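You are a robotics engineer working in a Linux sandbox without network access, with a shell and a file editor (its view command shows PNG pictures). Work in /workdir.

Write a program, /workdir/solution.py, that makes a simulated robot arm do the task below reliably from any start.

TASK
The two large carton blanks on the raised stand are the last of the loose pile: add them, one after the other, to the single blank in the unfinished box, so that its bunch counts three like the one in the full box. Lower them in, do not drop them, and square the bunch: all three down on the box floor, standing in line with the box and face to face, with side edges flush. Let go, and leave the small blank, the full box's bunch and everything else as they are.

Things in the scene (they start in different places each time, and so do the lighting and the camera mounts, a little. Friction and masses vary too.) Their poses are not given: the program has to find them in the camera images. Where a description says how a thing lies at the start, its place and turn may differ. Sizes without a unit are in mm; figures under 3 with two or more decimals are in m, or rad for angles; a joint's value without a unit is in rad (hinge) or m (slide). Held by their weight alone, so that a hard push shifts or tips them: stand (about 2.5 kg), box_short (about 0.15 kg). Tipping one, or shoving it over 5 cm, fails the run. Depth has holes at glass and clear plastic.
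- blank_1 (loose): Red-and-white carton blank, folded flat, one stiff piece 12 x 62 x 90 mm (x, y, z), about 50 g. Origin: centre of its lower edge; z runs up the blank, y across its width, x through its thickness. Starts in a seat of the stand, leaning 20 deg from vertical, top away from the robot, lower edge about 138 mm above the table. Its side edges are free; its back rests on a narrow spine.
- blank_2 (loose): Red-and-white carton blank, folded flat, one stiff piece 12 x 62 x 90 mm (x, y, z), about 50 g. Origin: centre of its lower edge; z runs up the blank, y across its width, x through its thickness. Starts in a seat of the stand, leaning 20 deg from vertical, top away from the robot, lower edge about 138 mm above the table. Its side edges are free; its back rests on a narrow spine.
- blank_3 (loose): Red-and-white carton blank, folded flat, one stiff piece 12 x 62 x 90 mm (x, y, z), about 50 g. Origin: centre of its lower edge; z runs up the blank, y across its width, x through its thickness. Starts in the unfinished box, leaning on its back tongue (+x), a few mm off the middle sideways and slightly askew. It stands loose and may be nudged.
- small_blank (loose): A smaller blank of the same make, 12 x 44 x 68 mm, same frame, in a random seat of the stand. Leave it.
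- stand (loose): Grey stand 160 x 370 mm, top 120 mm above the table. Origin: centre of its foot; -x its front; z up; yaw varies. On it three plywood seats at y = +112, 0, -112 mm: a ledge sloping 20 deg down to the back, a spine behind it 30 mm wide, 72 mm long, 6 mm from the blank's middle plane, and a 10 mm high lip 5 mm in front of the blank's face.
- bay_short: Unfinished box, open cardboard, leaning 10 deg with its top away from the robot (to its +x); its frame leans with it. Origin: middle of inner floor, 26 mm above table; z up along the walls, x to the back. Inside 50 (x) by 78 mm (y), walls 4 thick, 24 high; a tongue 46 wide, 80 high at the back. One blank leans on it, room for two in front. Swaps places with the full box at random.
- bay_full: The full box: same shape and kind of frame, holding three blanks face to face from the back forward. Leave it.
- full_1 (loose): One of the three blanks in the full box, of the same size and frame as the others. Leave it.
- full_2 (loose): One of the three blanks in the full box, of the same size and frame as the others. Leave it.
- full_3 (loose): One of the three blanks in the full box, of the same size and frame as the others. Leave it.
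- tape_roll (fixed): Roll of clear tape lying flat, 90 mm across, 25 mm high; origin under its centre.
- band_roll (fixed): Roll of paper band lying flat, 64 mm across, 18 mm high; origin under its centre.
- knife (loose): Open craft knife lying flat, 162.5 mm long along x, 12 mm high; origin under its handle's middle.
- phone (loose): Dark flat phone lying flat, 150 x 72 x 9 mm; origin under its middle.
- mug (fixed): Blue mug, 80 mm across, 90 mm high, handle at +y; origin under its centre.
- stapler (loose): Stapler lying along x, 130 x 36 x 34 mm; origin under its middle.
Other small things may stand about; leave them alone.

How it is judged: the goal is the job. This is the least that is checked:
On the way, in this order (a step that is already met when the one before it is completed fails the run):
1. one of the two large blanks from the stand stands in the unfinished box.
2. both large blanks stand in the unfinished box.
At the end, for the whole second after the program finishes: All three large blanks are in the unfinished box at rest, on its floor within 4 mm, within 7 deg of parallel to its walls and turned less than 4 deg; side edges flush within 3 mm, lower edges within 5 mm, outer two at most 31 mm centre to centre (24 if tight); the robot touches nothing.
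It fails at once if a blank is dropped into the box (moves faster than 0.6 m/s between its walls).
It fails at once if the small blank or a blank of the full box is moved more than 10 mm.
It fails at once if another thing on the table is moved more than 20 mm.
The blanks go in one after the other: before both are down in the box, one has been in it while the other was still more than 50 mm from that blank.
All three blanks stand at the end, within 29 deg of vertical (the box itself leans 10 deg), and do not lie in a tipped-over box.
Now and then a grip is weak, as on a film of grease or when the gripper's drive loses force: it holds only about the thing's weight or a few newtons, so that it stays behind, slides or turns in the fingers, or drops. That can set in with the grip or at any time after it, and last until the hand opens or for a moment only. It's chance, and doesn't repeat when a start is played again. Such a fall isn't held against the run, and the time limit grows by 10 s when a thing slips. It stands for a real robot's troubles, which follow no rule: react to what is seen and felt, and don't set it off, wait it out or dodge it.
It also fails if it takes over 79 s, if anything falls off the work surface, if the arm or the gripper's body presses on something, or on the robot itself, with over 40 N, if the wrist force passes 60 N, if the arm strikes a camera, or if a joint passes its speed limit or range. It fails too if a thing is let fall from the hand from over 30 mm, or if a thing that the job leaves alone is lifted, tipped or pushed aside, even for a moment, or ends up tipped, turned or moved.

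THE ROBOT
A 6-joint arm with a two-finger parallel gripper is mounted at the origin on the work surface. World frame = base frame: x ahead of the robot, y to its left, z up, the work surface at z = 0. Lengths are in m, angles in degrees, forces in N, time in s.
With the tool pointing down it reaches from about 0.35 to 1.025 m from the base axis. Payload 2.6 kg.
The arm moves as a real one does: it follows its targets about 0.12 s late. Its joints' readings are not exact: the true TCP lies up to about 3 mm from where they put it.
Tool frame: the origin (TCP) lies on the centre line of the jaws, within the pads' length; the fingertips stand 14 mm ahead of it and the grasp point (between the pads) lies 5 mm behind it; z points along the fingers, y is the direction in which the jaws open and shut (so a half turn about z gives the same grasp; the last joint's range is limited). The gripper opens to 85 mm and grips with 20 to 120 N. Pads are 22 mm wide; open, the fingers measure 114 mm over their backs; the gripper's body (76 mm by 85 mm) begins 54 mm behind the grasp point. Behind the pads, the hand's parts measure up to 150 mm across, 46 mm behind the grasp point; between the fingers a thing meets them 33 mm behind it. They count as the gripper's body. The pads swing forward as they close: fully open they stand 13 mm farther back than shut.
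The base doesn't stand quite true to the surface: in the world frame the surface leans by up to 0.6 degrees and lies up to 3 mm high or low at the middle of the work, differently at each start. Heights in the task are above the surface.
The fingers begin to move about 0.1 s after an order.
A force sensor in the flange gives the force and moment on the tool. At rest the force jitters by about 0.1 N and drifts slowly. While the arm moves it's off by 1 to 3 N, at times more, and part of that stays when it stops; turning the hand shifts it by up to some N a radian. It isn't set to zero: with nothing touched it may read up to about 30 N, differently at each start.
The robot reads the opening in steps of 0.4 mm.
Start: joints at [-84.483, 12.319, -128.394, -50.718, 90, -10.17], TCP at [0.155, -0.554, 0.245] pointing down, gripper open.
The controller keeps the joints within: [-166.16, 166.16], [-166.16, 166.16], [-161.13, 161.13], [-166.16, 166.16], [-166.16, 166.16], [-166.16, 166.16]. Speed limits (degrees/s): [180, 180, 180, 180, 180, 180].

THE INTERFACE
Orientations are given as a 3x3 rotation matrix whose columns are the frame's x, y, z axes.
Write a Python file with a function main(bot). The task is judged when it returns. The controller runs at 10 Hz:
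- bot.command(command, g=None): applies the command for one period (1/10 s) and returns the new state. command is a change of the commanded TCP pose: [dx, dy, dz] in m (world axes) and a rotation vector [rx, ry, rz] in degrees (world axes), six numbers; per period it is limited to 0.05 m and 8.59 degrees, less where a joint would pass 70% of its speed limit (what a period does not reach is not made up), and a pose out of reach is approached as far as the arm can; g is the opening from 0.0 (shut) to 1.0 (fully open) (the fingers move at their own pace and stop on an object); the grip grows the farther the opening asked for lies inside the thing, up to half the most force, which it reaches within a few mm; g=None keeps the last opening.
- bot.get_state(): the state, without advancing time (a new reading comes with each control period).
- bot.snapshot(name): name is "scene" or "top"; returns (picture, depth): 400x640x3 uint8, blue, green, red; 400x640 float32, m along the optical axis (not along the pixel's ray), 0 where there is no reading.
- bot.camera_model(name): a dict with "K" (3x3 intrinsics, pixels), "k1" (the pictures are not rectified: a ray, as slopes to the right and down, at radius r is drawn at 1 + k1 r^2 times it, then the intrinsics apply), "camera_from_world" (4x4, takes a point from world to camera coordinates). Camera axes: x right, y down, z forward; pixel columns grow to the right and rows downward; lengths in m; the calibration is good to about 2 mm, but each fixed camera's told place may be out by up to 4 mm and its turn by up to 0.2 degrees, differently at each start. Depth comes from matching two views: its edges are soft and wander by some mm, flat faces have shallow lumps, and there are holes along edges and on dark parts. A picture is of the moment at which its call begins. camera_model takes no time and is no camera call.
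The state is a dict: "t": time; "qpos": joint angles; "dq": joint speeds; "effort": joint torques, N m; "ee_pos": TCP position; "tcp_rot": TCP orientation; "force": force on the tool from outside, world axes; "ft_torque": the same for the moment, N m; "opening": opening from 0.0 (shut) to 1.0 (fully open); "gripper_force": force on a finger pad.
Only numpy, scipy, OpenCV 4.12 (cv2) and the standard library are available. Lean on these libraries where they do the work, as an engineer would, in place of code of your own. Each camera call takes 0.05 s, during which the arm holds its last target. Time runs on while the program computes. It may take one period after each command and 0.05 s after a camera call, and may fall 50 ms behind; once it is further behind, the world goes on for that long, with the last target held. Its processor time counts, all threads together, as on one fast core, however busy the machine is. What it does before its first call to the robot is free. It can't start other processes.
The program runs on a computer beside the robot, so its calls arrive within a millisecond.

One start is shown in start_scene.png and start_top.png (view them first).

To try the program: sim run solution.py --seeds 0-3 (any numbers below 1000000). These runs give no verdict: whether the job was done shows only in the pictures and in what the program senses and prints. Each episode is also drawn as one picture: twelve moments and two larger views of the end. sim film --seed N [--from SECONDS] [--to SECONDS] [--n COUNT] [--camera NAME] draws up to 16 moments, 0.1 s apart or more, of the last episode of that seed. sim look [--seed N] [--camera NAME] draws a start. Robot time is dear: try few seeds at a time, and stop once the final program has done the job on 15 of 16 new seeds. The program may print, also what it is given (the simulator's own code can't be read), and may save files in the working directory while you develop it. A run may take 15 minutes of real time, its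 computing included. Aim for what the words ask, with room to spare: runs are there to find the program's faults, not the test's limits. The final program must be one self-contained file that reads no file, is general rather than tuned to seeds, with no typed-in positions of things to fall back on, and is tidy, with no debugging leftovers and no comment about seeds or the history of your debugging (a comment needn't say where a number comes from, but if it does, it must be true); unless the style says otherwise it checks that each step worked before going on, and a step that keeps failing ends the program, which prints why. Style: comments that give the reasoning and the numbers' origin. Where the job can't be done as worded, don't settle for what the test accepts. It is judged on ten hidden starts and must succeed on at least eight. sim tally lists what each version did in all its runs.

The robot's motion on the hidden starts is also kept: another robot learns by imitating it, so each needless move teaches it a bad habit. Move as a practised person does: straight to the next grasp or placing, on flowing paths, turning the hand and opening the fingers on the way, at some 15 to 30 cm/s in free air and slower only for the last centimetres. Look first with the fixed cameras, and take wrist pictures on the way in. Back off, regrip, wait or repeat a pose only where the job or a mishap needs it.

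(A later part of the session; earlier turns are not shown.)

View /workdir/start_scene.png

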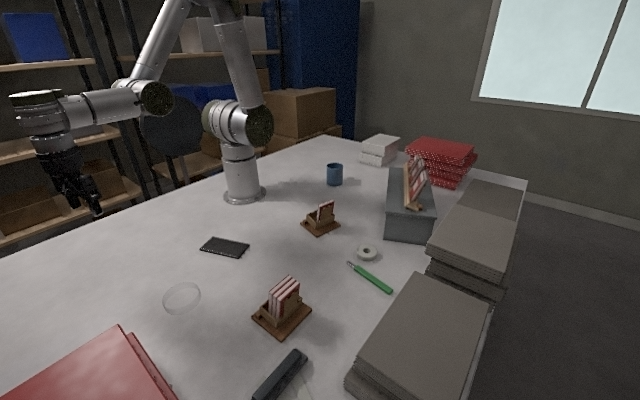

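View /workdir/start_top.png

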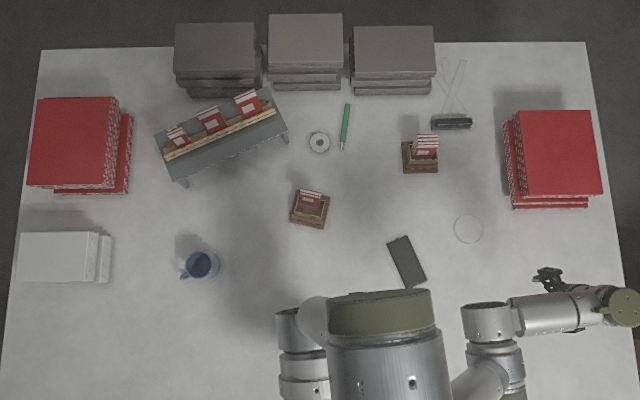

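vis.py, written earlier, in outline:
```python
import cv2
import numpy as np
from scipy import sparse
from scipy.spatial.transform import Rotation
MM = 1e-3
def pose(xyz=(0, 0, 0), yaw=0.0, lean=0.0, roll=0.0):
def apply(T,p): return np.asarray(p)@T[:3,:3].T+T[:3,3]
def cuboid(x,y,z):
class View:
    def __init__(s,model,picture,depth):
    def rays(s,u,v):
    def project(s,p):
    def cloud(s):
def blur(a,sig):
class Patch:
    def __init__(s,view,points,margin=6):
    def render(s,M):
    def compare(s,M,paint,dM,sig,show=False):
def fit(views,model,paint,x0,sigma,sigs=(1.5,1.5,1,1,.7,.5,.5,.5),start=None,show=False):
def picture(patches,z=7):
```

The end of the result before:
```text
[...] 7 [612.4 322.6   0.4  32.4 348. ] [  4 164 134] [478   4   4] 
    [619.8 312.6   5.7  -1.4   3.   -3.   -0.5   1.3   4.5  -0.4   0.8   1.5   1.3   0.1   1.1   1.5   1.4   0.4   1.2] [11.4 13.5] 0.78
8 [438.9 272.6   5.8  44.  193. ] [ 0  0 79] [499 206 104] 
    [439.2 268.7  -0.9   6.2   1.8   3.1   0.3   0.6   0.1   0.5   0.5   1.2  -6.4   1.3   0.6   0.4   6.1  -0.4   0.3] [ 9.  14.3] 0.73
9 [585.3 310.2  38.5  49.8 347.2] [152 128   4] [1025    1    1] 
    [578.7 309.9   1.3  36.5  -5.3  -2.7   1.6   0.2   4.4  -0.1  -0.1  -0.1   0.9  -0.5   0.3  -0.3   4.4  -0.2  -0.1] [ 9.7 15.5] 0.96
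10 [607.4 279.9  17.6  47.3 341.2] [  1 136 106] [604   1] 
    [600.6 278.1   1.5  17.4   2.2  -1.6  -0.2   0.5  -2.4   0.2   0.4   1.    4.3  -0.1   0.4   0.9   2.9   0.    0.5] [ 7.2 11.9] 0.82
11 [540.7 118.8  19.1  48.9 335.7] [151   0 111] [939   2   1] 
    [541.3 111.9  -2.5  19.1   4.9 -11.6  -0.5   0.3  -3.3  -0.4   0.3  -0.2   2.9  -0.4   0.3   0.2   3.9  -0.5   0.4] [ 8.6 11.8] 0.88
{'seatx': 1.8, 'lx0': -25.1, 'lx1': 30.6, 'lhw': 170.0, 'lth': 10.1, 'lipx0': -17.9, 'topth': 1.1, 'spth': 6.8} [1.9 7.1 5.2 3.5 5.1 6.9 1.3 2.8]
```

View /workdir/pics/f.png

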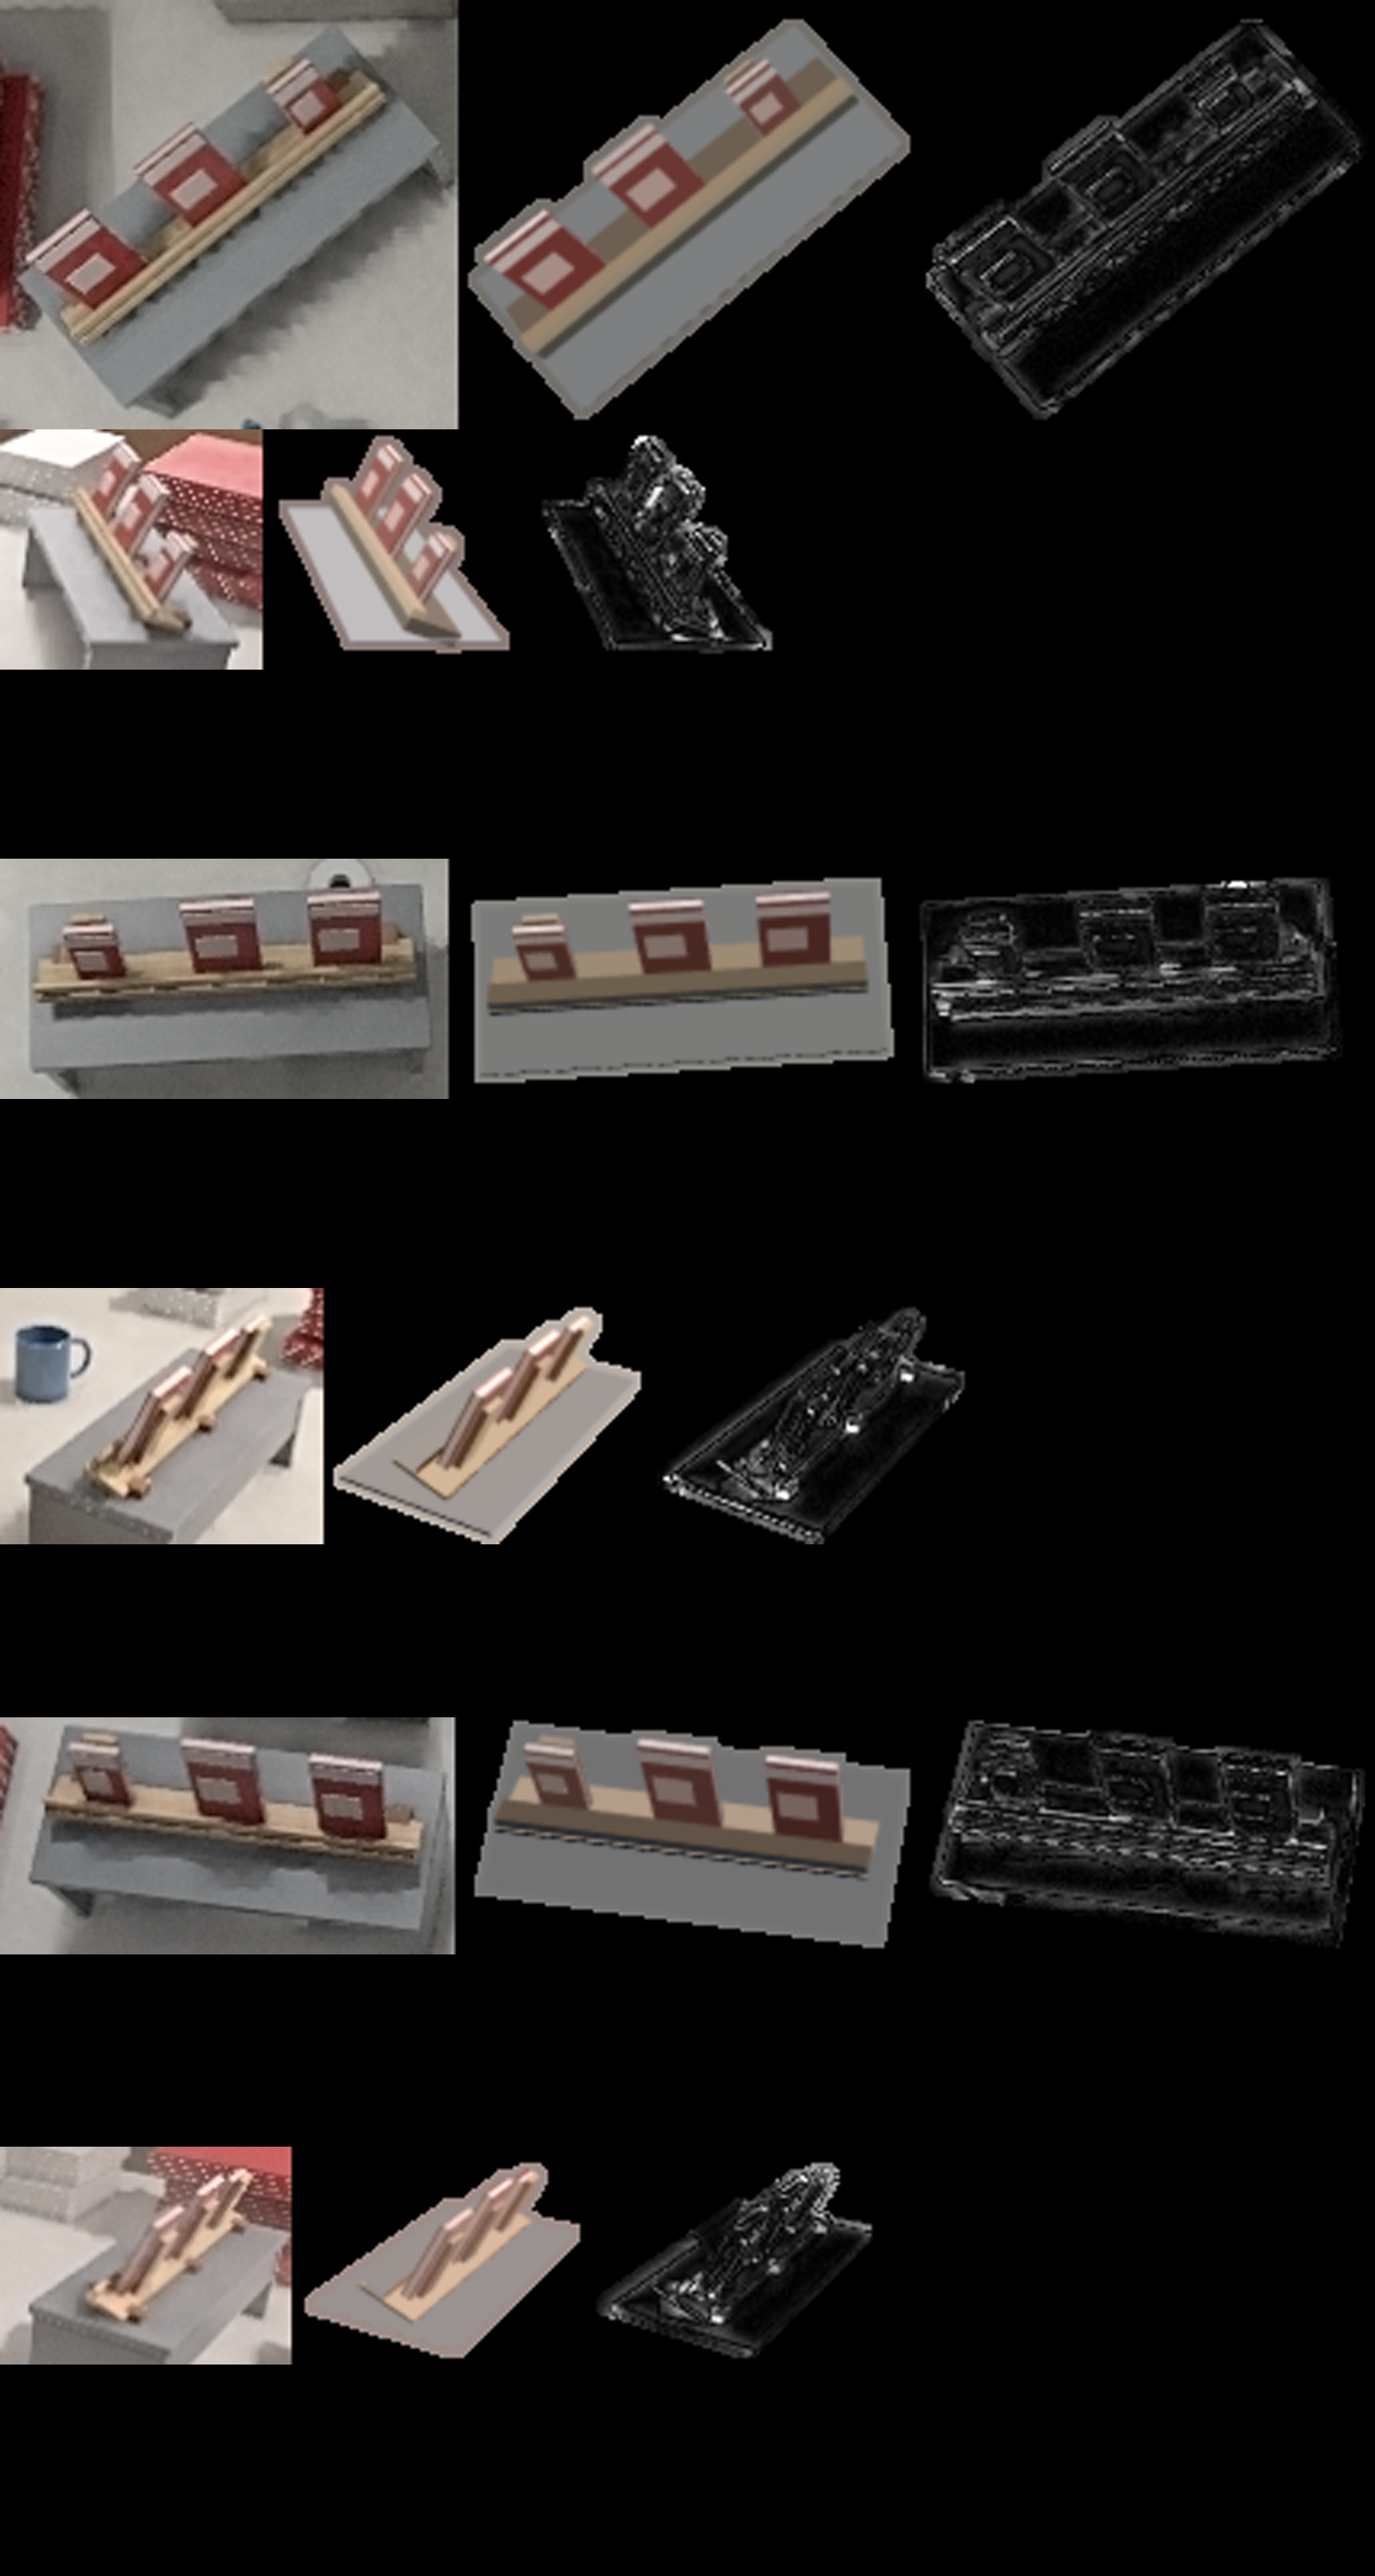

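```bash
cd /workdir; cat > solution.py <<'E'
"""draft"""
import cv2
import numpy as np
from scipy import sparse
from scipy.spatial.transform import Rotation

cv2.setNumThreads(1)
inv = np.linalg.inv


class Failure(Exception):
    """A step cannot be done; the message says why."""


# ---------------------------------------------------------------- geometry

def pose(x=0.0, y=0.0, z=0.0, yaw=0.0, lean=0.0, roll=0.0):
    """4x4 frame: shifted, then turned about z (yaw), y (lean) and x (roll)."""
    angles = np.radians([yaw, lean, roll])
    (ca, cb, cc), (sa, sb, sc) = np.cos(angles), np.sin(angles)
    return np.array([[ca * cb, ca * sb * sc - sa * cc, ca * sb * cc + sa * sc, x],
                     [sa * cb, sa * sb * sc + ca * cc, sa * sb * cc - ca * sc, y],
                     [-sb, cb * sc, cb * cc, z],
                     [0, 0, 0, 1]])


def unpose(frame):
    """The six numbers from which pose() makes this frame."""
    return np.r_[frame[:3, 3], Rotation.from_matrix(frame[:3, :3]).as_euler("ZYX", degrees=True)]


def apply(frame, points):
    return np.asarray(points) @ frame[:3, :3].T + frame[:3, 3]


def cuboid(x, y, z):
    """The affine map that takes the cube [-1, 1]^3 to these three ranges."""
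    ranges = np.array([x, y, z], float)
    matrix = np.diag(np.r_[np.diff(ranges).ravel() / 2, 1])
    matrix[:3, 3] = ranges.mean(1)
    return matrix


def corners(cuboids):
    cube = np.array([[x, y, z, 1] for x in (-1, 1) for y in (-1, 1) for z in (-1, 1)], float)
    return cube @ cuboids[:, :3].transpose(0, 2, 1)


RED, WHITE, CARD, BOARD, PLY, GREY, TABLE, IGNORE = range(8)
COLOURS = np.array([[50, 50, 140], [185, 185, 200], [70, 100, 135], [55, 78, 115], [105, 140, 165],
                    [128, 126, 122], [160, 162, 165], [0, 0, 0]], np.float32)
OPPONENT = np.array([[0.2, 0.3, 0.2], [0, -1, 1], [-0.7, 0.7, 0]], np.float32)


def shape(*parts):
    return np.array([p[0] for p in parts]), np.array([p[1] for p in parts])


def blank_shape(width, height):
    half, a, b = width / 2, width / 62, height / 90
    return shape((RED, cuboid((-6, 6), (-half, half), (0, height))),
                 (WHITE, cuboid((-3.5, 3.5), (-half - 0.05, half + 0.05), (-0.05, height + 0.05))),
                 (WHITE, cuboid((-6.05, -5), (0.05 - half, half - 0.05), (73 * b, 86.4 * b))),
                 (WHITE, cuboid((-6.05, -5), (-11 * a, 24 * a), (26.5 * b, 56.3 * b))))


BLANK, SMALL_BLANK = blank_shape(62, 90), blank_shape(44, 68)
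BAY = pose(z=26, lean=10)
BOX = shape((BOARD, cuboid((-53, 54), (-55.8, 55.8), (0, 3.4))),
            (BOARD, cuboid((-42, -29.4), (-48.6, 48.6), (1, 20))),
            (CARD, BAY @ cuboid((-26, 26), (-40, 40), (-3.9, 0))),
            (CARD, BAY @ cuboid((-29, -25), (-42.9, 42.9), (-4, 24))),
            (CARD, BAY @ cuboid((25, 29), (-42.9, 42.9), (-4, 24))),
            (CARD, BAY @ cuboid((-28.9, 28.9), (-43, -39), (-4, 24.05))),
            (CARD, BAY @ cuboid((-28.9, 28.9), (39, 43), (-4, 24.05))),
            (CARD, BAY @ cuboid((25, 29), (-23, 23), (23, 80))))
LEDGE = pose(z=138, lean=20)
SEATS = (112, 0, -112)
STAND = shape((GREY, cuboid((-35, 55), (-175, 175), (119, 120))),
              (PLY, LEDGE @ cuboid((-25, 28), (-168, 168), (-10, 0))),
              (PLY, LEDGE @ cuboid((-18, -11), (-167.9, 167.9), (-1, 10))),
              *[(PLY, LEDGE @ cuboid((6, 13), (y - 15, y + 15), (-1, 72))) for y in SEATS])


def hand_shape(opening):
    inner = opening / 2 + 0.1
    return shape((IGNORE, cuboid((-14, 14), (inner, inner + 22), (-13, 50))),
                 (IGNORE, cuboid((-14, 14), (-inner - 22, -inner), (-13, 50))),
                 (IGNORE, cuboid((-22, 22), (-70, 70), (35, 90))),
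                 (IGNORE, cuboid((-42, 42), (-46, 46), (56, 220))))


# ---------------------------------------------------------------- cameras

class View:
    def __init__(self, bot, name):
        model = bot.camera_model(name)
        picture, depth = bot.snapshot(name)
        self.bgr, self.depth = picture.astype(np.float32), depth * 1000
        self.focal, self.centre, self.k1 = np.diag(model["K"])[:2], model["K"][:2, 2], model["k1"]
        camera = inv(model["camera_from_world"])
        self.axes, self.told_place = camera[:3, :3], camera[:3, 3] * 1000
        self.place = self.told_place

    def rays(self, u, v):
        x, y = (u - self.centre[0]) / self.focal[0], (v - self.centre[1]) / self.focal[1]
        scale = 1.0
        for _ in range(3):
            scale = 1 / (1 + self.k1 * (x * x + y * y) * scale * scale)
        return np.stack([x * scale, y * scale, np.ones_like(x)], -1) @ self.axes.T

    def project(self, points):
        local = (points - self.place) @ self.axes
        slope = local[..., :2] / local[..., 2:]
        return slope * (1 + self.k1 * (slope * slope).sum(-1, keepdims=True)) * self.focal + self.centre

    def cloud(self, step=1):
        v, u = np.indices(self.depth.shape)[:, ::step, ::step]
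        depth = self.depth[::step, ::step, None]
        return self.place + self.rays(u, v) * np.where(depth > 0, depth, np.nan)


def blur(image, sigma):
    return cv2.GaussianBlur(image, (0, 0), sigma, borderType=cv2.BORDER_REPLICATE).reshape(image.shape)


def grow(mask, pixels):
    return cv2.dilate(mask.astype(np.uint8), np.ones((2 * pixels + 1,) * 2)) > 0


class Patch:
    def __init__(self, view, points):
        self.view = view
        uv = view.project(points.reshape(-1, 2 + 1))
        size = np.array(view.depth.shape[::-1])
        self.low = np.clip(uv.min(0) - 6, 0, size - 8).astype(int)
        high = np.clip(uv.max(0) + 6, self.low + 8, size).astype(int)
        window = np.s_[self.low[1]:high[1], self.low[0]:high[0]]
        self.image, self.depth = view.bgr[window] @ OPPONENT.T, view.depth[window]
        i, j = np.indices(3 * np.array(self.depth.shape))
        rays = view.rays(self.low[0] + (j - 1 + (i % 3 - 1) / 3) / 3, self.low[1] + (i - 1 - (j % 3 - 1) / 3) / 3)
        self.rays = np.ascontiguousarray(np.moveaxis(rays, -1, 0), np.float32)
        self.pixel = i // 3 * self.depth.shape[1] + j // 3

    def render(self, cuboids):
        face = np.full(self.pixel.shape, 3 * len(cuboids))
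        depth = np.full(self.pixel.shape, 9000, np.float32)
        uv = 3 * (self.view.project(corners(cuboids)) - self.low)
        low, high = np.maximum(uv.min(1), 0).astype(int), np.maximum(uv.max(1) + 3, 0).astype(int)
        for k, to_cube in enumerate(inv(cuboids).astype(np.float32)):
            rows, cols = np.s_[low[k, 1]:high[k, 1], low[k, 0]:high[k, 0]]
            step = 1 / (np.tensordot(to_cube[:3, :3], self.rays[:, rows, cols], 1) + np.float32(1e-12))
            middle = -apply(to_cube, self.view.place).astype(np.float32)[:, None, None] * step
            entries = middle - abs(step)
            entry = entries.max(0)
            hit = (entry < (middle + abs(step)).min(0)) & (entry < depth[rows, cols])
            np.copyto(depth[rows, cols], entry, where=hit)
            np.copyto(face[rows, cols], 3 * k + np.maximum(entries[1] == entry, 2 * (entries[2] == entry)), where=hit)
        return face, depth

    def slopes(self, face, depth, colour, flow):
        total = 0
        for down in (0, 1):
            i, j = np.nonzero(np.diff(face, axis=1 - down))
            i2, j2 = i + down, j + 1 - down
            first = depth[i, j] < depth[i2, j2]
            front = np.where(first, i, i2), np.where(first, j, j2)
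            point = self.view.place + self.rays[:, front[0], front[1]].T * depth[front][:, None]
            per_mm = (self.view.project(point[:, None] + np.eye(3)) - self.view.project(point)[:, None])[..., down]
            terms = (per_mm[:, :, None] * np.c_[point, np.ones(len(i))][:, None]).reshape(-1, 12)
            shift = np.einsum("ek,epk->ep", terms, flow[face[front] // 3])
            change = shift[:, :, None] * (colour[face[i, j]] - colour[face[i2, j2]])[:, None] / 6
            pixels, edges = np.r_[self.pixel[i, j], self.pixel[i2, j2]], np.tile(np.arange(len(i)), 2)
            spread = sparse.csr_matrix((np.ones(len(edges)), (pixels, edges)), (self.depth.size, len(i)))
            total = total + spread @ change.reshape(len(i), -1)
        return total.astype(np.float32).reshape(*self.depth.shape, -1)

    def compare(self, materials, cuboids, flow, sigma):
        face, depth = self.render(cuboids)
        seen = np.bincount(face.ravel(), minlength=3 * len(cuboids) + 1) > 0
        material = np.append(np.repeat(materials, 3), TABLE)[seen]
        count = len(material)
        cover = np.bincount((self.pixel * count + (np.cumsum(seen) - 1)[face]).ravel(),
                            minlength=self.depth.size * count).reshape(*self.depth.shape, count).astype(np.float32) / 9
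        nearest = cv2.erode(depth[1::3, 1::3], np.ones((7, 7)))
        hidden = grow((self.depth > 0) & (self.depth < nearest - 60) & (nearest < 9000), 2)
        keep = grow(cover[..., material < TABLE].any(-1), int(1 + 2 * sigma))
        keep &= ~hidden & ~cover[..., material == IGNORE].any(-1)
        if keep.sum() < 30:
            return 0, 0, np.nan
        cover, image = blur(cover, sigma), blur(self.image, np.sqrt(sigma ** 2 - 0.4 ** 2))
        kept, pull = cover[keep], 1.5 * sigma
        colour = np.zeros((len(seen), 3), np.float32)
        colour[seen] = np.linalg.solve(kept.T @ kept + pull * np.eye(count),
                                       kept.T @ image[keep] + pull * COLOURS[material] @ OPPONENT.T)
        self.model = (cover @ colour[seen]) @ inv(OPPONENT).T * keep[..., None]
        both = np.dstack([image - cover @ colour[seen], blur(self.slopes(face, depth, colour, flow), sigma)])
        both *= keep[..., None]
        both -= blur(both, 2 + 2 * sigma) / (blur(keep.astype(np.float32), 2 + 2 * sigma)[..., None] + 1e-6)
        both = both[keep].reshape(keep.sum(), -1, 3)
        misfit = (both[:, 0] ** 2).sum(1)
        self.res = np.zeros(keep.shape); self.res[keep] = np.sqrt(misfit)
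        rows = (both / (25 * np.sqrt(1 + misfit / 15 ** 2))[:, None, None]).transpose(1, 0, 2).reshape(both.shape[1], -1)
        return rows[1:] @ rows[1:].T, rows[1:] @ rows[0], np.sqrt(misfit.mean())


LOG = []


def fit(views, scene, guess, spread, blurs=(2, 1.5, 1, 1, 0.7, 0.5, 0.5), gap=0.0):
    """scene(x) lists (shape, frame)."""
    guess, spread = np.r_[guess, 0, 0, 0], np.r_[spread, [gap + 1e-3] * 3]
    materials = np.concatenate([s[0] for s, _ in scene(guess[:-3])])

    def build(x):
        return np.concatenate([frame @ s[1] for s, frame in scene(x[:-3])])

    x, places = guess.copy(), [view.place for view in views]
    patches = [Patch(view, corners(build(x)[materials != IGNORE])) for view in views]
    for sigma in blurs:
        cuboids = build(x)
        flow = (np.array([build(x + 0.01 * e) for e in np.eye(len(x))]) - cuboids) / 0.01 @ inv(cuboids)
        hessian, gradient, misfits = np.diag(spread ** -2), (guess - x) * spread ** -2, []
        for patch, side in zip(patches, (-0.5, 0.5)):
            flow[-3:, :, :3, 3] = side * np.eye(3)[:, None]
            h, g, misfit = patch.compare(materials, cuboids, flow[:, :, :3].reshape(len(x), -1, 12).swapaxes(0, 1), sigma)
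            hessian, gradient = hessian + h, gradient + g
            misfits.append(misfit)
        x = x + np.linalg.solve(hessian, gradient)
        for view, place, side in zip(views, places, (-0.5, 0.5)):
            view.place = place - side * x[-3:]
    LOG.append(patches)
    return x[:-3], np.sqrt(np.diag(inv(hessian)))[:-3], np.array(misfits)


def table_plane(view):
    points = view.cloud(4).reshape(-1, 3)
    reach = np.hypot(points[:, 0], points[:, 1])
    points = points[(abs(points[:, 2]) < 30) & (points[:, 0] > 200) & (reach < 850)]
    terms = np.c_[points[:, :2], np.ones(len(points))]
    plane = np.array([0, 0, np.median(points[:, 2])])
    for band in (8, 5, 4):
        flat = abs(points[:, 2] - terms @ plane) < band
        plane = np.linalg.lstsq(terms[flat], points[flat, 2], rcond=None)[0]
    return plane


def blobs(mask, least, bridge=3):
    closed = cv2.morphologyEx(mask.astype(np.uint8), cv2.MORPH_CLOSE, np.ones((bridge, bridge)))
    count, label, stats, _ = cv2.connectedComponentsWithStats(closed)
    return [(label == k) & mask for k in range(1, count) if stats[k, cv2.CC_STAT_AREA] >= least]


class Survey:
    def __init__(self, view, plane):
        self.points = view.cloud()
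        self.points[..., 2] -= self.points[..., :2] @ plane[:2] + plane[2]
        self.height = self.points[..., 2]
        white = np.median(view.bgr[::4, ::4][abs(self.height[::4, ::4]) < 4], 0)
        blue, green, red = np.moveaxis(view.bgr / white, -1, 0)
        self.red = (red - green > 0.38 * red) & (green - blue < 0.12 * red)
        self.brown = (red - blue > 0.2 * red) & (green - blue > 0.08 * red)

    def between(self, low, high):
        return (self.height > low) & (self.height < high)


def find_box(survey):
    found = []
    for blob in blobs(survey.brown & survey.between(-10, 70), 250):
        centre, sides, angle = cv2.minAreaRect(survey.points[blob][:, :2].astype(np.float32))
        tops = survey.points[survey.between(90, 130)]
        tops = (np.linalg.norm(tops[:, :2] - centre - (25, 0), axis=1) < 50).sum()
        if 85 < min(sides) and max(sides) < 135 and tops > 30:
            found.append((tops, *centre, (angle + 45) % 90 - 45))
    if len(found) < 2:
        raise Failure("the two boxes were not both found")
    return [f[1:] for f in sorted(found)]


def find_stand(survey):
    wood = survey.brown & survey.between(115, 165)
    strips = blobs(wood, 60, 5)
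    if not strips:
        raise Failure("the stand was not found")
    points = survey.points[np.any(strips, 0)][:, :2].astype(np.float32)
    dx, dy, x, y = cv2.fitLine(points, cv2.DIST_HUBER, 10, 0.01, 0.01).ravel()
    yaw = (np.degrees(np.arctan2(dy, dx))) % 180 - 90
    frame = pose(x, y, yaw=yaw)
    local = apply(inv(frame), np.c_[points, 0 * points[:, 0]])
    frame = frame @ pose(y=np.percentile(local[abs(local[:, 0]) < 30, 1], [0.5, 99.5]).mean())
    red = apply(inv(frame @ LEDGE), survey.points[survey.red & survey.between(140, 225)])
    faces = [red[(abs(red[:, 1] - y) < 50) & (abs(red[:, 0]) < 35)] for y in SEATS]
    if min(map(len, faces)) < 15:
        raise Failure("a seat of the stand is empty")
    small = int(np.argmin([len(face) for face in faces]))
    ahead = (np.median(np.concatenate(faces)[:, 0]) + 6) / np.cos(np.radians(20))
    middles = np.array([np.percentile(face[:, 1], [3, 97]).mean() for face in faces]) - SEATS
    return unpose(frame @ pose(ahead, middles.mean())), middles - middles.mean(), small


class World:
    def __init__(self, bot):
        self.bot = bot
        views = [View(bot, "top"), View(bot, "scene")]
        planes = [table_plane(view) for view in views]
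        self.plane = planes[0]
        slope = np.degrees(np.mean(planes, 0)[:2])
        self.tilt = pose(lean=-slope[0], roll=slope[1])
        self.survey = survey = Survey(views[0], self.plane)
        box, *others = find_box(survey)
        self.box = np.array([box[0], box[1], 0, box[2]])
        self.bunch = np.array([[19.0, 0, 0, 0]])
        x, sd, misfit = fit(views, self.box_scene, np.r_[self.box, self.bunch.ravel()], [20, 20, 3, 10, 0.7, 5, 2, 0.7],
                            blurs=(2, 2, 1.5, 1, 1, 0.7, 0.5, 0.5), gap=3.5)
        self.box, self.bunch = x[:4], x[4:].reshape(-1, 4)
        self.places = [view.place for view in views]
        print("box", x.round(1), misfit.round(1), (views[0].place - views[0].told_place).round(1) * 2)

        stand, sideways, small = find_stand(survey)

        def scene(x):
            frame = self.on_table(*x[:4])
            return [(STAND, frame)] + [(SMALL_BLANK if k == small else BLANK, frame @ LEDGE @ pose(y=y + x[4 + k]))
                                       for k, y in enumerate(SEATS)]
        guess = np.r_[stand[:2], 0, stand[3], sideways]
        x, sd, misfit = fit(views, scene, guess, [15, 15, 3, 5, 4, 4, 4], blurs=(2, 1.5, 1, 0.7, 0.7), gap=1.5)
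        print("stand", x.round(1), (x - guess).round(1), misfit.round(1), small)
        self.stand = self.on_table(*x[:4])
        self.loose = [frame for s, frame in scene(x) if s is BLANK]

    def on_table(self, x, y, z, yaw):
        return pose(x, y, z) @ self.tilt @ pose(yaw=yaw)

    def bay(self):
        return self.on_table(*self.box) @ BAY

    def box_scene(self, x):
        base = self.on_table(*x[:4])
        return [(BOX, base)] + [(BLANK, base @ BAY @ pose(b[0], b[1], 0, b[2], b[3])) for b in np.reshape(x[4:], (-1, 4))]

    def look(self):
        views = [View(self.bot, "top"), View(self.bot, "scene")]
        for view, place in zip(views, self.places):
            view.place = place
        return views

    def sight(self, hand, held):
        views = self.look()
        n = 4 + self.bunch.size
        mask = hand_shape(62)

        def scene(x):
            return self.box_scene(x[:n]) + [(BLANK, hand @ held @ pose(z=66) @ pose(*x[n:]) @ pose(z=-66)), (mask, hand)]
        x, sd, misfit = fit(views, scene, np.r_[self.box, self.bunch.ravel(), np.zeros(6)],
                            np.r_[2, 2, 0.01, 1.5, [1.5, 2, 1.5, 1.5] * len(self.bunch), 5, 4, 5, 1, 4, 1])
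        print("sight", (x[:4] - self.box).round(1), x[4:n].round(1), x[n:].round(1), sd[n:].round(1), misfit.round(1))
        self.box, self.bunch = x[:4], x[4:n].reshape(-1, 4)
        return inv(hand) @ scene(x)[-2][1]

    def inspect(self, hand):
        views = self.look()
        mask = hand_shape(80)
        x, sd, misfit = fit(views, lambda x: self.box_scene(x) + [(mask, hand)], np.r_[self.box, self.bunch.ravel()],
                            np.r_[2, 2, 0.01, 1.5, [2, 3, 2, 2] * len(self.bunch)])
        print("inspect", (x[:4] - self.box).round(1), x[4:].round(1), misfit.round(1))
        self.box, self.bunch = x[:4], x[4:].reshape(-1, 4)


# ---------------------------------------------------------------- arm

FLIP = np.diag([1.0, -1, -1, 1])
FAST, SLOW = 280.0, 60.0


class Arm:
    def __init__(self, bot):
        self.bot = bot
        self.state = bot.get_state()
        self.target = self.frame()

    def frame(self):
        frame = np.eye(4)
        frame[:3, :3], frame[:3, 3] = self.state["tcp_rot"], self.state["ee_pos"] * 1000
        return frame @ FLIP

    def step(self, target=None, width=None):
        target = self.target if target is None else target
        turn = Rotation.from_matrix(target[:3, :3] @ self.target[:3, :3].T).as_rotvec(degrees=True)
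        self.state = self.bot.command(np.r_[(target - self.target)[:3, 3] / 1000, turn],
                                      None if width is None else width / 85)
        self.target = target

    def path(self, stops):
        """stops: (frame, speed on the way there, radius of rounding)"""
        start = Rotation.from_matrix(self.target[:3, :3])
        frames = [self.target] + [s[0] for s in stops]
        knots = np.array([np.r_[f[:3, 3], 3 * (Rotation.from_matrix(f[:3, :3]) * start.inv()).as_rotvec(degrees=True)] for f in frames])
        legs = np.diff(knots, axis=0)
        lengths = np.linalg.norm(legs, axis=1) + 1e-9
        t = np.linspace(0, 1, 40)[1:, None]
        points, speeds = [knots[:1]], [[0]]
        for k, (_, speed, radius) in enumerate(stops):
            here, corner = points[-1][-1], knots[k + 1]
            if k + 1 == len(stops):
                points.append(here + t * (corner - here)); speeds.append(np.full(len(t), speed))
                break
            room = np.linalg.norm(corner - here)
            before = corner - legs[k] / lengths[k] * min(radius, 0.98 * room)
            after = corner + legs[k + 1] / lengths[k + 1] * min(radius, 0.5 * lengths[k + 1] if k + 2 < len(stops) else 0.8 * lengths[k + 1])
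            points += [here + t * (before - here), (1 - t) ** 2 * before + 2 * t * (1 - t) * corner + t * t * after]
            speeds += [np.full(len(t), speed), np.linspace(speed, stops[k + 1][1], len(t))]
        points, speeds = np.concatenate(points), np.concatenate(speeds).astype(float)
        ds = np.linalg.norm(np.diff(points, axis=0), axis=1) + 1e-9
        along = np.r_[0, np.cumsum(ds)]
        bend = np.linalg.norm(np.diff(np.diff(points, axis=0) / ds[:, None], axis=0), axis=1) / ((ds[1:] + ds[:-1]) / 2)
        speeds[1:-1] = np.minimum(speeds[1:-1], np.sqrt(900 / (bend + 1e-9)))
        speeds[-1] = 0
        speeds = np.sqrt((speeds[None] ** 2 + 2 * 700 * abs(along[:, None] - along[None])).min(1))
        times = np.r_[0, np.cumsum(2 * ds / (speeds[1:] + speeds[:-1]))]
        ticks = np.linspace(0, times[-1], max(1, int(np.ceil(times[-1] / 0.1))) + 1)[1:]
        for sample in np.array([np.interp(ticks, times, column) for column in points.T]).T:
            frame = pose(*sample[:3])
            frame[:3, :3] = (Rotation.from_rotvec(sample[3:] / 3, degrees=True) * start).as_matrix()
            yield frame

    def move(self, stops, width=None):
        for frame in self.path(stops):
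            self.step(frame, width)

    def wait(self, n, width=None):
        for _ in range(n):
            self.step(None, width)


def raised(frame, z):
    frame = frame.copy()
    frame[2, 3] = max(frame[2, 3], z)
    return frame


def swing(a, b):
    """midpoint on the arc around the base"""
    ra, rb = np.hypot(*a[:2, 3]), np.hypot(*b[:2, 3])
    ta, tb = np.arctan2(a[1, 3], a[0, 3]), np.arctan2(b[1, 3], b[0, 3])
    mid = pose(*(a[:3, 3] + b[:3, 3]) / 2)
    mid[:3, :3] = Rotation.from_matrix([a[:3, :3], b[:3, :3]]).mean().as_matrix()
    mid[:2, 3] *= max(1, 480 / np.hypot(*mid[:2, 3]))
    return mid


GRIP = pose(x=-3, z=66)


def main(bot):
    world = World(bot)
    arm = Arm(bot)
    print("t", arm.state["t"])
    leave = []
    for n, blank in enumerate(sorted(world.loose, key=lambda f: np.linalg.norm(f[:3, 3] - world.bay()[:3, 3]))):
        grasp = blank @ GRIP
        over = grasp @ pose(z=85)
        if not leave:
            leave = [(raised(swing(arm.target, over), over[2, 3]), FAST, 400)]
        arm.move(leave + [(over, FAST, 55), (grasp @ pose(z=25), 150, 5), (grasp, 100, 0)], 85)
        arm.wait(1)
        arm.wait(6, 54)
        held = inv(GRIP)
        slot = world.bunch[-1, 0] - 12
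        hover = world.bay() @ pose(slot - 8, 0, 100, lean=-7) @ GRIP
        top = grasp @ pose(z=40)
        up = raised(top, 320); up[:3, :3] = (grasp @ pose(lean=-10))[:3, :3]
        arm.move([(top, 150, 20), (up, FAST, 60), (raised(hover, 320), FAST, 100), (hover, FAST, 0)])
        arm.wait(2)
        held = world.sight(arm.frame(), held)
        arm.wait(1)
        bias = arm.target @ inv(arm.frame())
        face, side = world.bunch[-1, 0] - 6, np.mean(world.bunch[:, 1])

        def at(gap, y, z):
            return bias @ world.bay() @ pose(face - gap, y, z) @ pose(x=-12 * np.cos(np.radians(7)), lean=-7) @ pose(x=6) @ inv(held)
        arm.move([(at(5, side * 0.7, 45), 150, 15), (at(4, side * 0.8, 20), 100, 8), (at(0, side, 3), 50, 0)])
        arm.wait(2)
        f0 = arm.state["force"]
        for z in np.arange(2.2, -4, -0.8):
            arm.step(at(0, side, z))
            f = arm.state["force"] - f0
            print(round(z, 1), f.round(1), (inv(at(0, side, 0)) @ bias @ arm.frame())[:3, 3].round(1))
            if f[2] > 4:
                break
        arm.wait(5, 78)
        world.bunch = np.vstack([world.bunch, [face - 6, side, 0, 0]])
        if n == 1:
            mid = bias @ world.bay() @ pose(face + 6, side, 0) @ inv(pose(*(unpose(held)[:3] - unpose(inv(GRIP))[:3])))
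            arm.move([(mid @ pose(z=60), 80, 0)])
            arm.wait(1)
            arm.wait(7, 60)
            print("squeeze", arm.state["opening"] * 85, arm.state["gripper_force"])
            arm.wait(4, 78)
            arm.move([(arm.target @ pose(z=90), 200, 0)])
            arm.wait(2)
            world.inspect(arm.frame())
        else:
            out = arm.target @ pose(z=50)
            leave = [(out, 200, 15), (raised(out, 300), FAST, 80)]
    print("t", arm.state["t"])
E
cat > tail.py <<'E'

_main = main
def main(bot):
    import pickle, time, traceback
    class Rec:
        def __init__(s): s.log=[]
        def command(s,c,g=None):
            st=bot.command(c,g); s.log.append(('c',np.array(c),g,st)); return st
        def get_state(s):
            st=bot.get_state(); s.log.append(('s',st)); return st
        def snapshot(s,n):
            r=bot.snapshot(n); s.log.append(('p',n,r)); return r
        def camera_model(s,n):
            r=bot.camera_model(n); s.log.append(('m',n,r)); return r
    r=Rec()
    try: _main(r)
    except Exception: print(traceback.format_exc())
    name='data/r_%d.pkl'%time.time_ns(); pickle.dump(r.log,open(name,'wb')); print(name)
E
cat > go.sh <<'E'
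#!/bin/bash
cat solution.py $2 tail.py > dbg.py
sim run dbg.py --seeds $1 > o.txt; cat o.txt
awk '/^seed/{s=$2; sub(":","",s)} /data\/r_/{print "mv",$1,"data/run" s ".pkl"}' o.txt | sh
E
chmod +x go.sh
cat > off.py <<'E'
import pickle,time,sys,numpy as np,cv2
import solution as S
from vis import sheet
np.set_printoptions(precision=1,suppress=True,linewidth=200)
class Still:
    def __init__(s,k): s.d=pickle.load(open(f'data/s{k}.pkl','rb'))
    def camera_model(s,n): return s.d[n+'_m']
    def snapshot(s,n): return s.d[n][0]
def pic(patches,z=5):
    out=[]
    for p in patches:
        real=p.image@np.linalg.inv(S.OPPONENT).T
        row=np.hstack([real,getattr(p,'model',real*0),np.dstack([getattr(p,'res',real[...,0]*0)*4]*3)])
        out.append(cv2.resize(np.clip(row,0,255).astype(np.uint8),None,fx=z,fy=z,interpolation=cv2.INTER_CUBIC))
    return out
if __name__=='__main__':
    for k in range(12):
        b=Still(k); t=time.process_time(); w=S.World(b); print(k,time.process_time()-t)
E
export OMP_NUM_THREADS=1 OPENBLAS_NUM_THREADS=1; python off.py
```

```text
box [526.1 -17.9   4.7 -16.5  18.8   5.7   1.   -0.1] [7.9 8.3] [-6.4  0.4  2. ]
stand [568.6 357.1   6.2  40.3   8.5   8.6  -2.7] [-2.3 -4.1  6.2 -1.   3.1  4.4  6.9] [ 9.7 16. ] 2
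0 0.3469957819999999
box [ 541.2 -111.7   -4.    -6.4   19.3   -0.8    0.8    0.4] [ 7.6 11.6] [ 0.8 -5.6  0.2]
stand [476.5 199.5  -3.1  16.8   0.6   4.4  -2.2] [-2.8 -1.7 -3.1 -0.6 -1.6 -0.4  4.9] [11.6 14.3] 2
1 0.31353955999999994
box [ 404.2 -303.1    0.7   -7.1   18.7    1.6   -1.    -0.1] [ 7.3 11.2] [ 0.2 -0.6 -0.2]
stand [574.2 253.8   3.1  17.8   0.5   6.8   7.3] [-2.3 -4.1  3.1  0.4  7.4  2.9  4.4] [ 9.1 14.4] 0
2 0.2984443749999999
box [ 428.7 -147.4   -1.4  -17.4   18.9    3.6    0.7    0.2] [ 8.8 10.5] [-0.2  1.8 -2.4]
stand [565.9 123.7   0.5   4.8   1.4   2.8   7. ] [ 1.5 -0.3  0.5  0.1  7.2  2.1  2. ] [10.7 12. ] 0
3 0.28369611799999994
box [490.1   8.    1.3   3.   18.8   5.5  -0.3  -0.3] [ 6.7 11.5] [-0.  -0.8  1.4]
stand [494.2 285.9   3.    4.   -2.3  -1.1   1.2] [-2.7  1.8  3.  -0.4 -3.7  4.4 -2.9] [10.9 10. ] 1
4 0.26277708099999986
box [ 610.9 -294.2   -3.1  -17.1   19.6    5.7    1.     0.5] [ 7.8 11.2] [ 2.   0.4 -0.8]
stand [527.2 277.5   1.6  44.8   3.2   2.9   4.5] [-0.1 -2.3  1.6 -0.2 -0.2  2.7  8. ] [ 8.2 16.6] 2
5 0.359854849
box [ 590.5 -352.7    2.9    1.1   19.4    3.     0.1    0.8] [5.4 8. ] [1.4 1.8 2.8]
stand [557.2 222.3   1.7  17.    0.1  -4.    2.3] [-2.1  1.5  1.7  0.4 -0.4 -1.3  0.2] [ 8.3 10.3] 0
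6 0.3158458420000003
box [410.5 -90.4   0.2 -12.6  18.8   4.7   0.1   0.1] [7.9 8.2] [-0.6  4.   0. ]
stand [620.9 315.7   3.6  -1.3   2.2   0.7   1. ] [-1.3  2.1  3.6  0.4  5.1  0.3 -1.5] [10.5 12.3] 0
7 0.27031373400000014
box [ 512.9 -335.5   -2.3    8.8   18.9   -1.3    0.2    0.3] [7.5 6.2] [2.8 2.4 0.2]
stand [447.7 196.7   0.5   8.    2.2   3.1   0.8] [ 0.4 -0.3  0.5  0.8  6.6 -1.3  0.9] [ 6.8 10.7] 0
8 0.3068558779999999
box [589.5  -4.5   0.   -9.3  19.    0.2   0.1   0. ] [ 7.7 11.6] [-7.2  1.6 -1.2]
stand [583.3 312.7   0.1  37.5   8.3   4.8   6. ] [-1.  -3.8  0.1 -0.5  5.4  7.2  6.4] [12.5 17.5] 2
9 0.3198815129999999
box [ 488.4 -247.6   -0.6    7.    18.9    1.4    1.1   -0.1] [6.2 8.9] [ 0.   5.8 -1.6]
stand [601.2 280.5   1.   17.5  -0.8   6.    4.6] [-2.   0.1  1.  -0.2  4.1  2.2  3.6] [ 7.8 11.1] 0
10 0.317150163
box [406.8 -97.2  -1.3 -15.1  18.9   2.    0.6  -0.1] [7.4 9.8] [ 0.8 -1.  -0.2]
stand [538.1 119.4  -0.3  19.2  -5.6   0.4   1.7] [-0.4  1.3 -0.3  0.4 -4.5  2.2 -1.1] [ 7.9 11.6] 1
11 0.298256125
```

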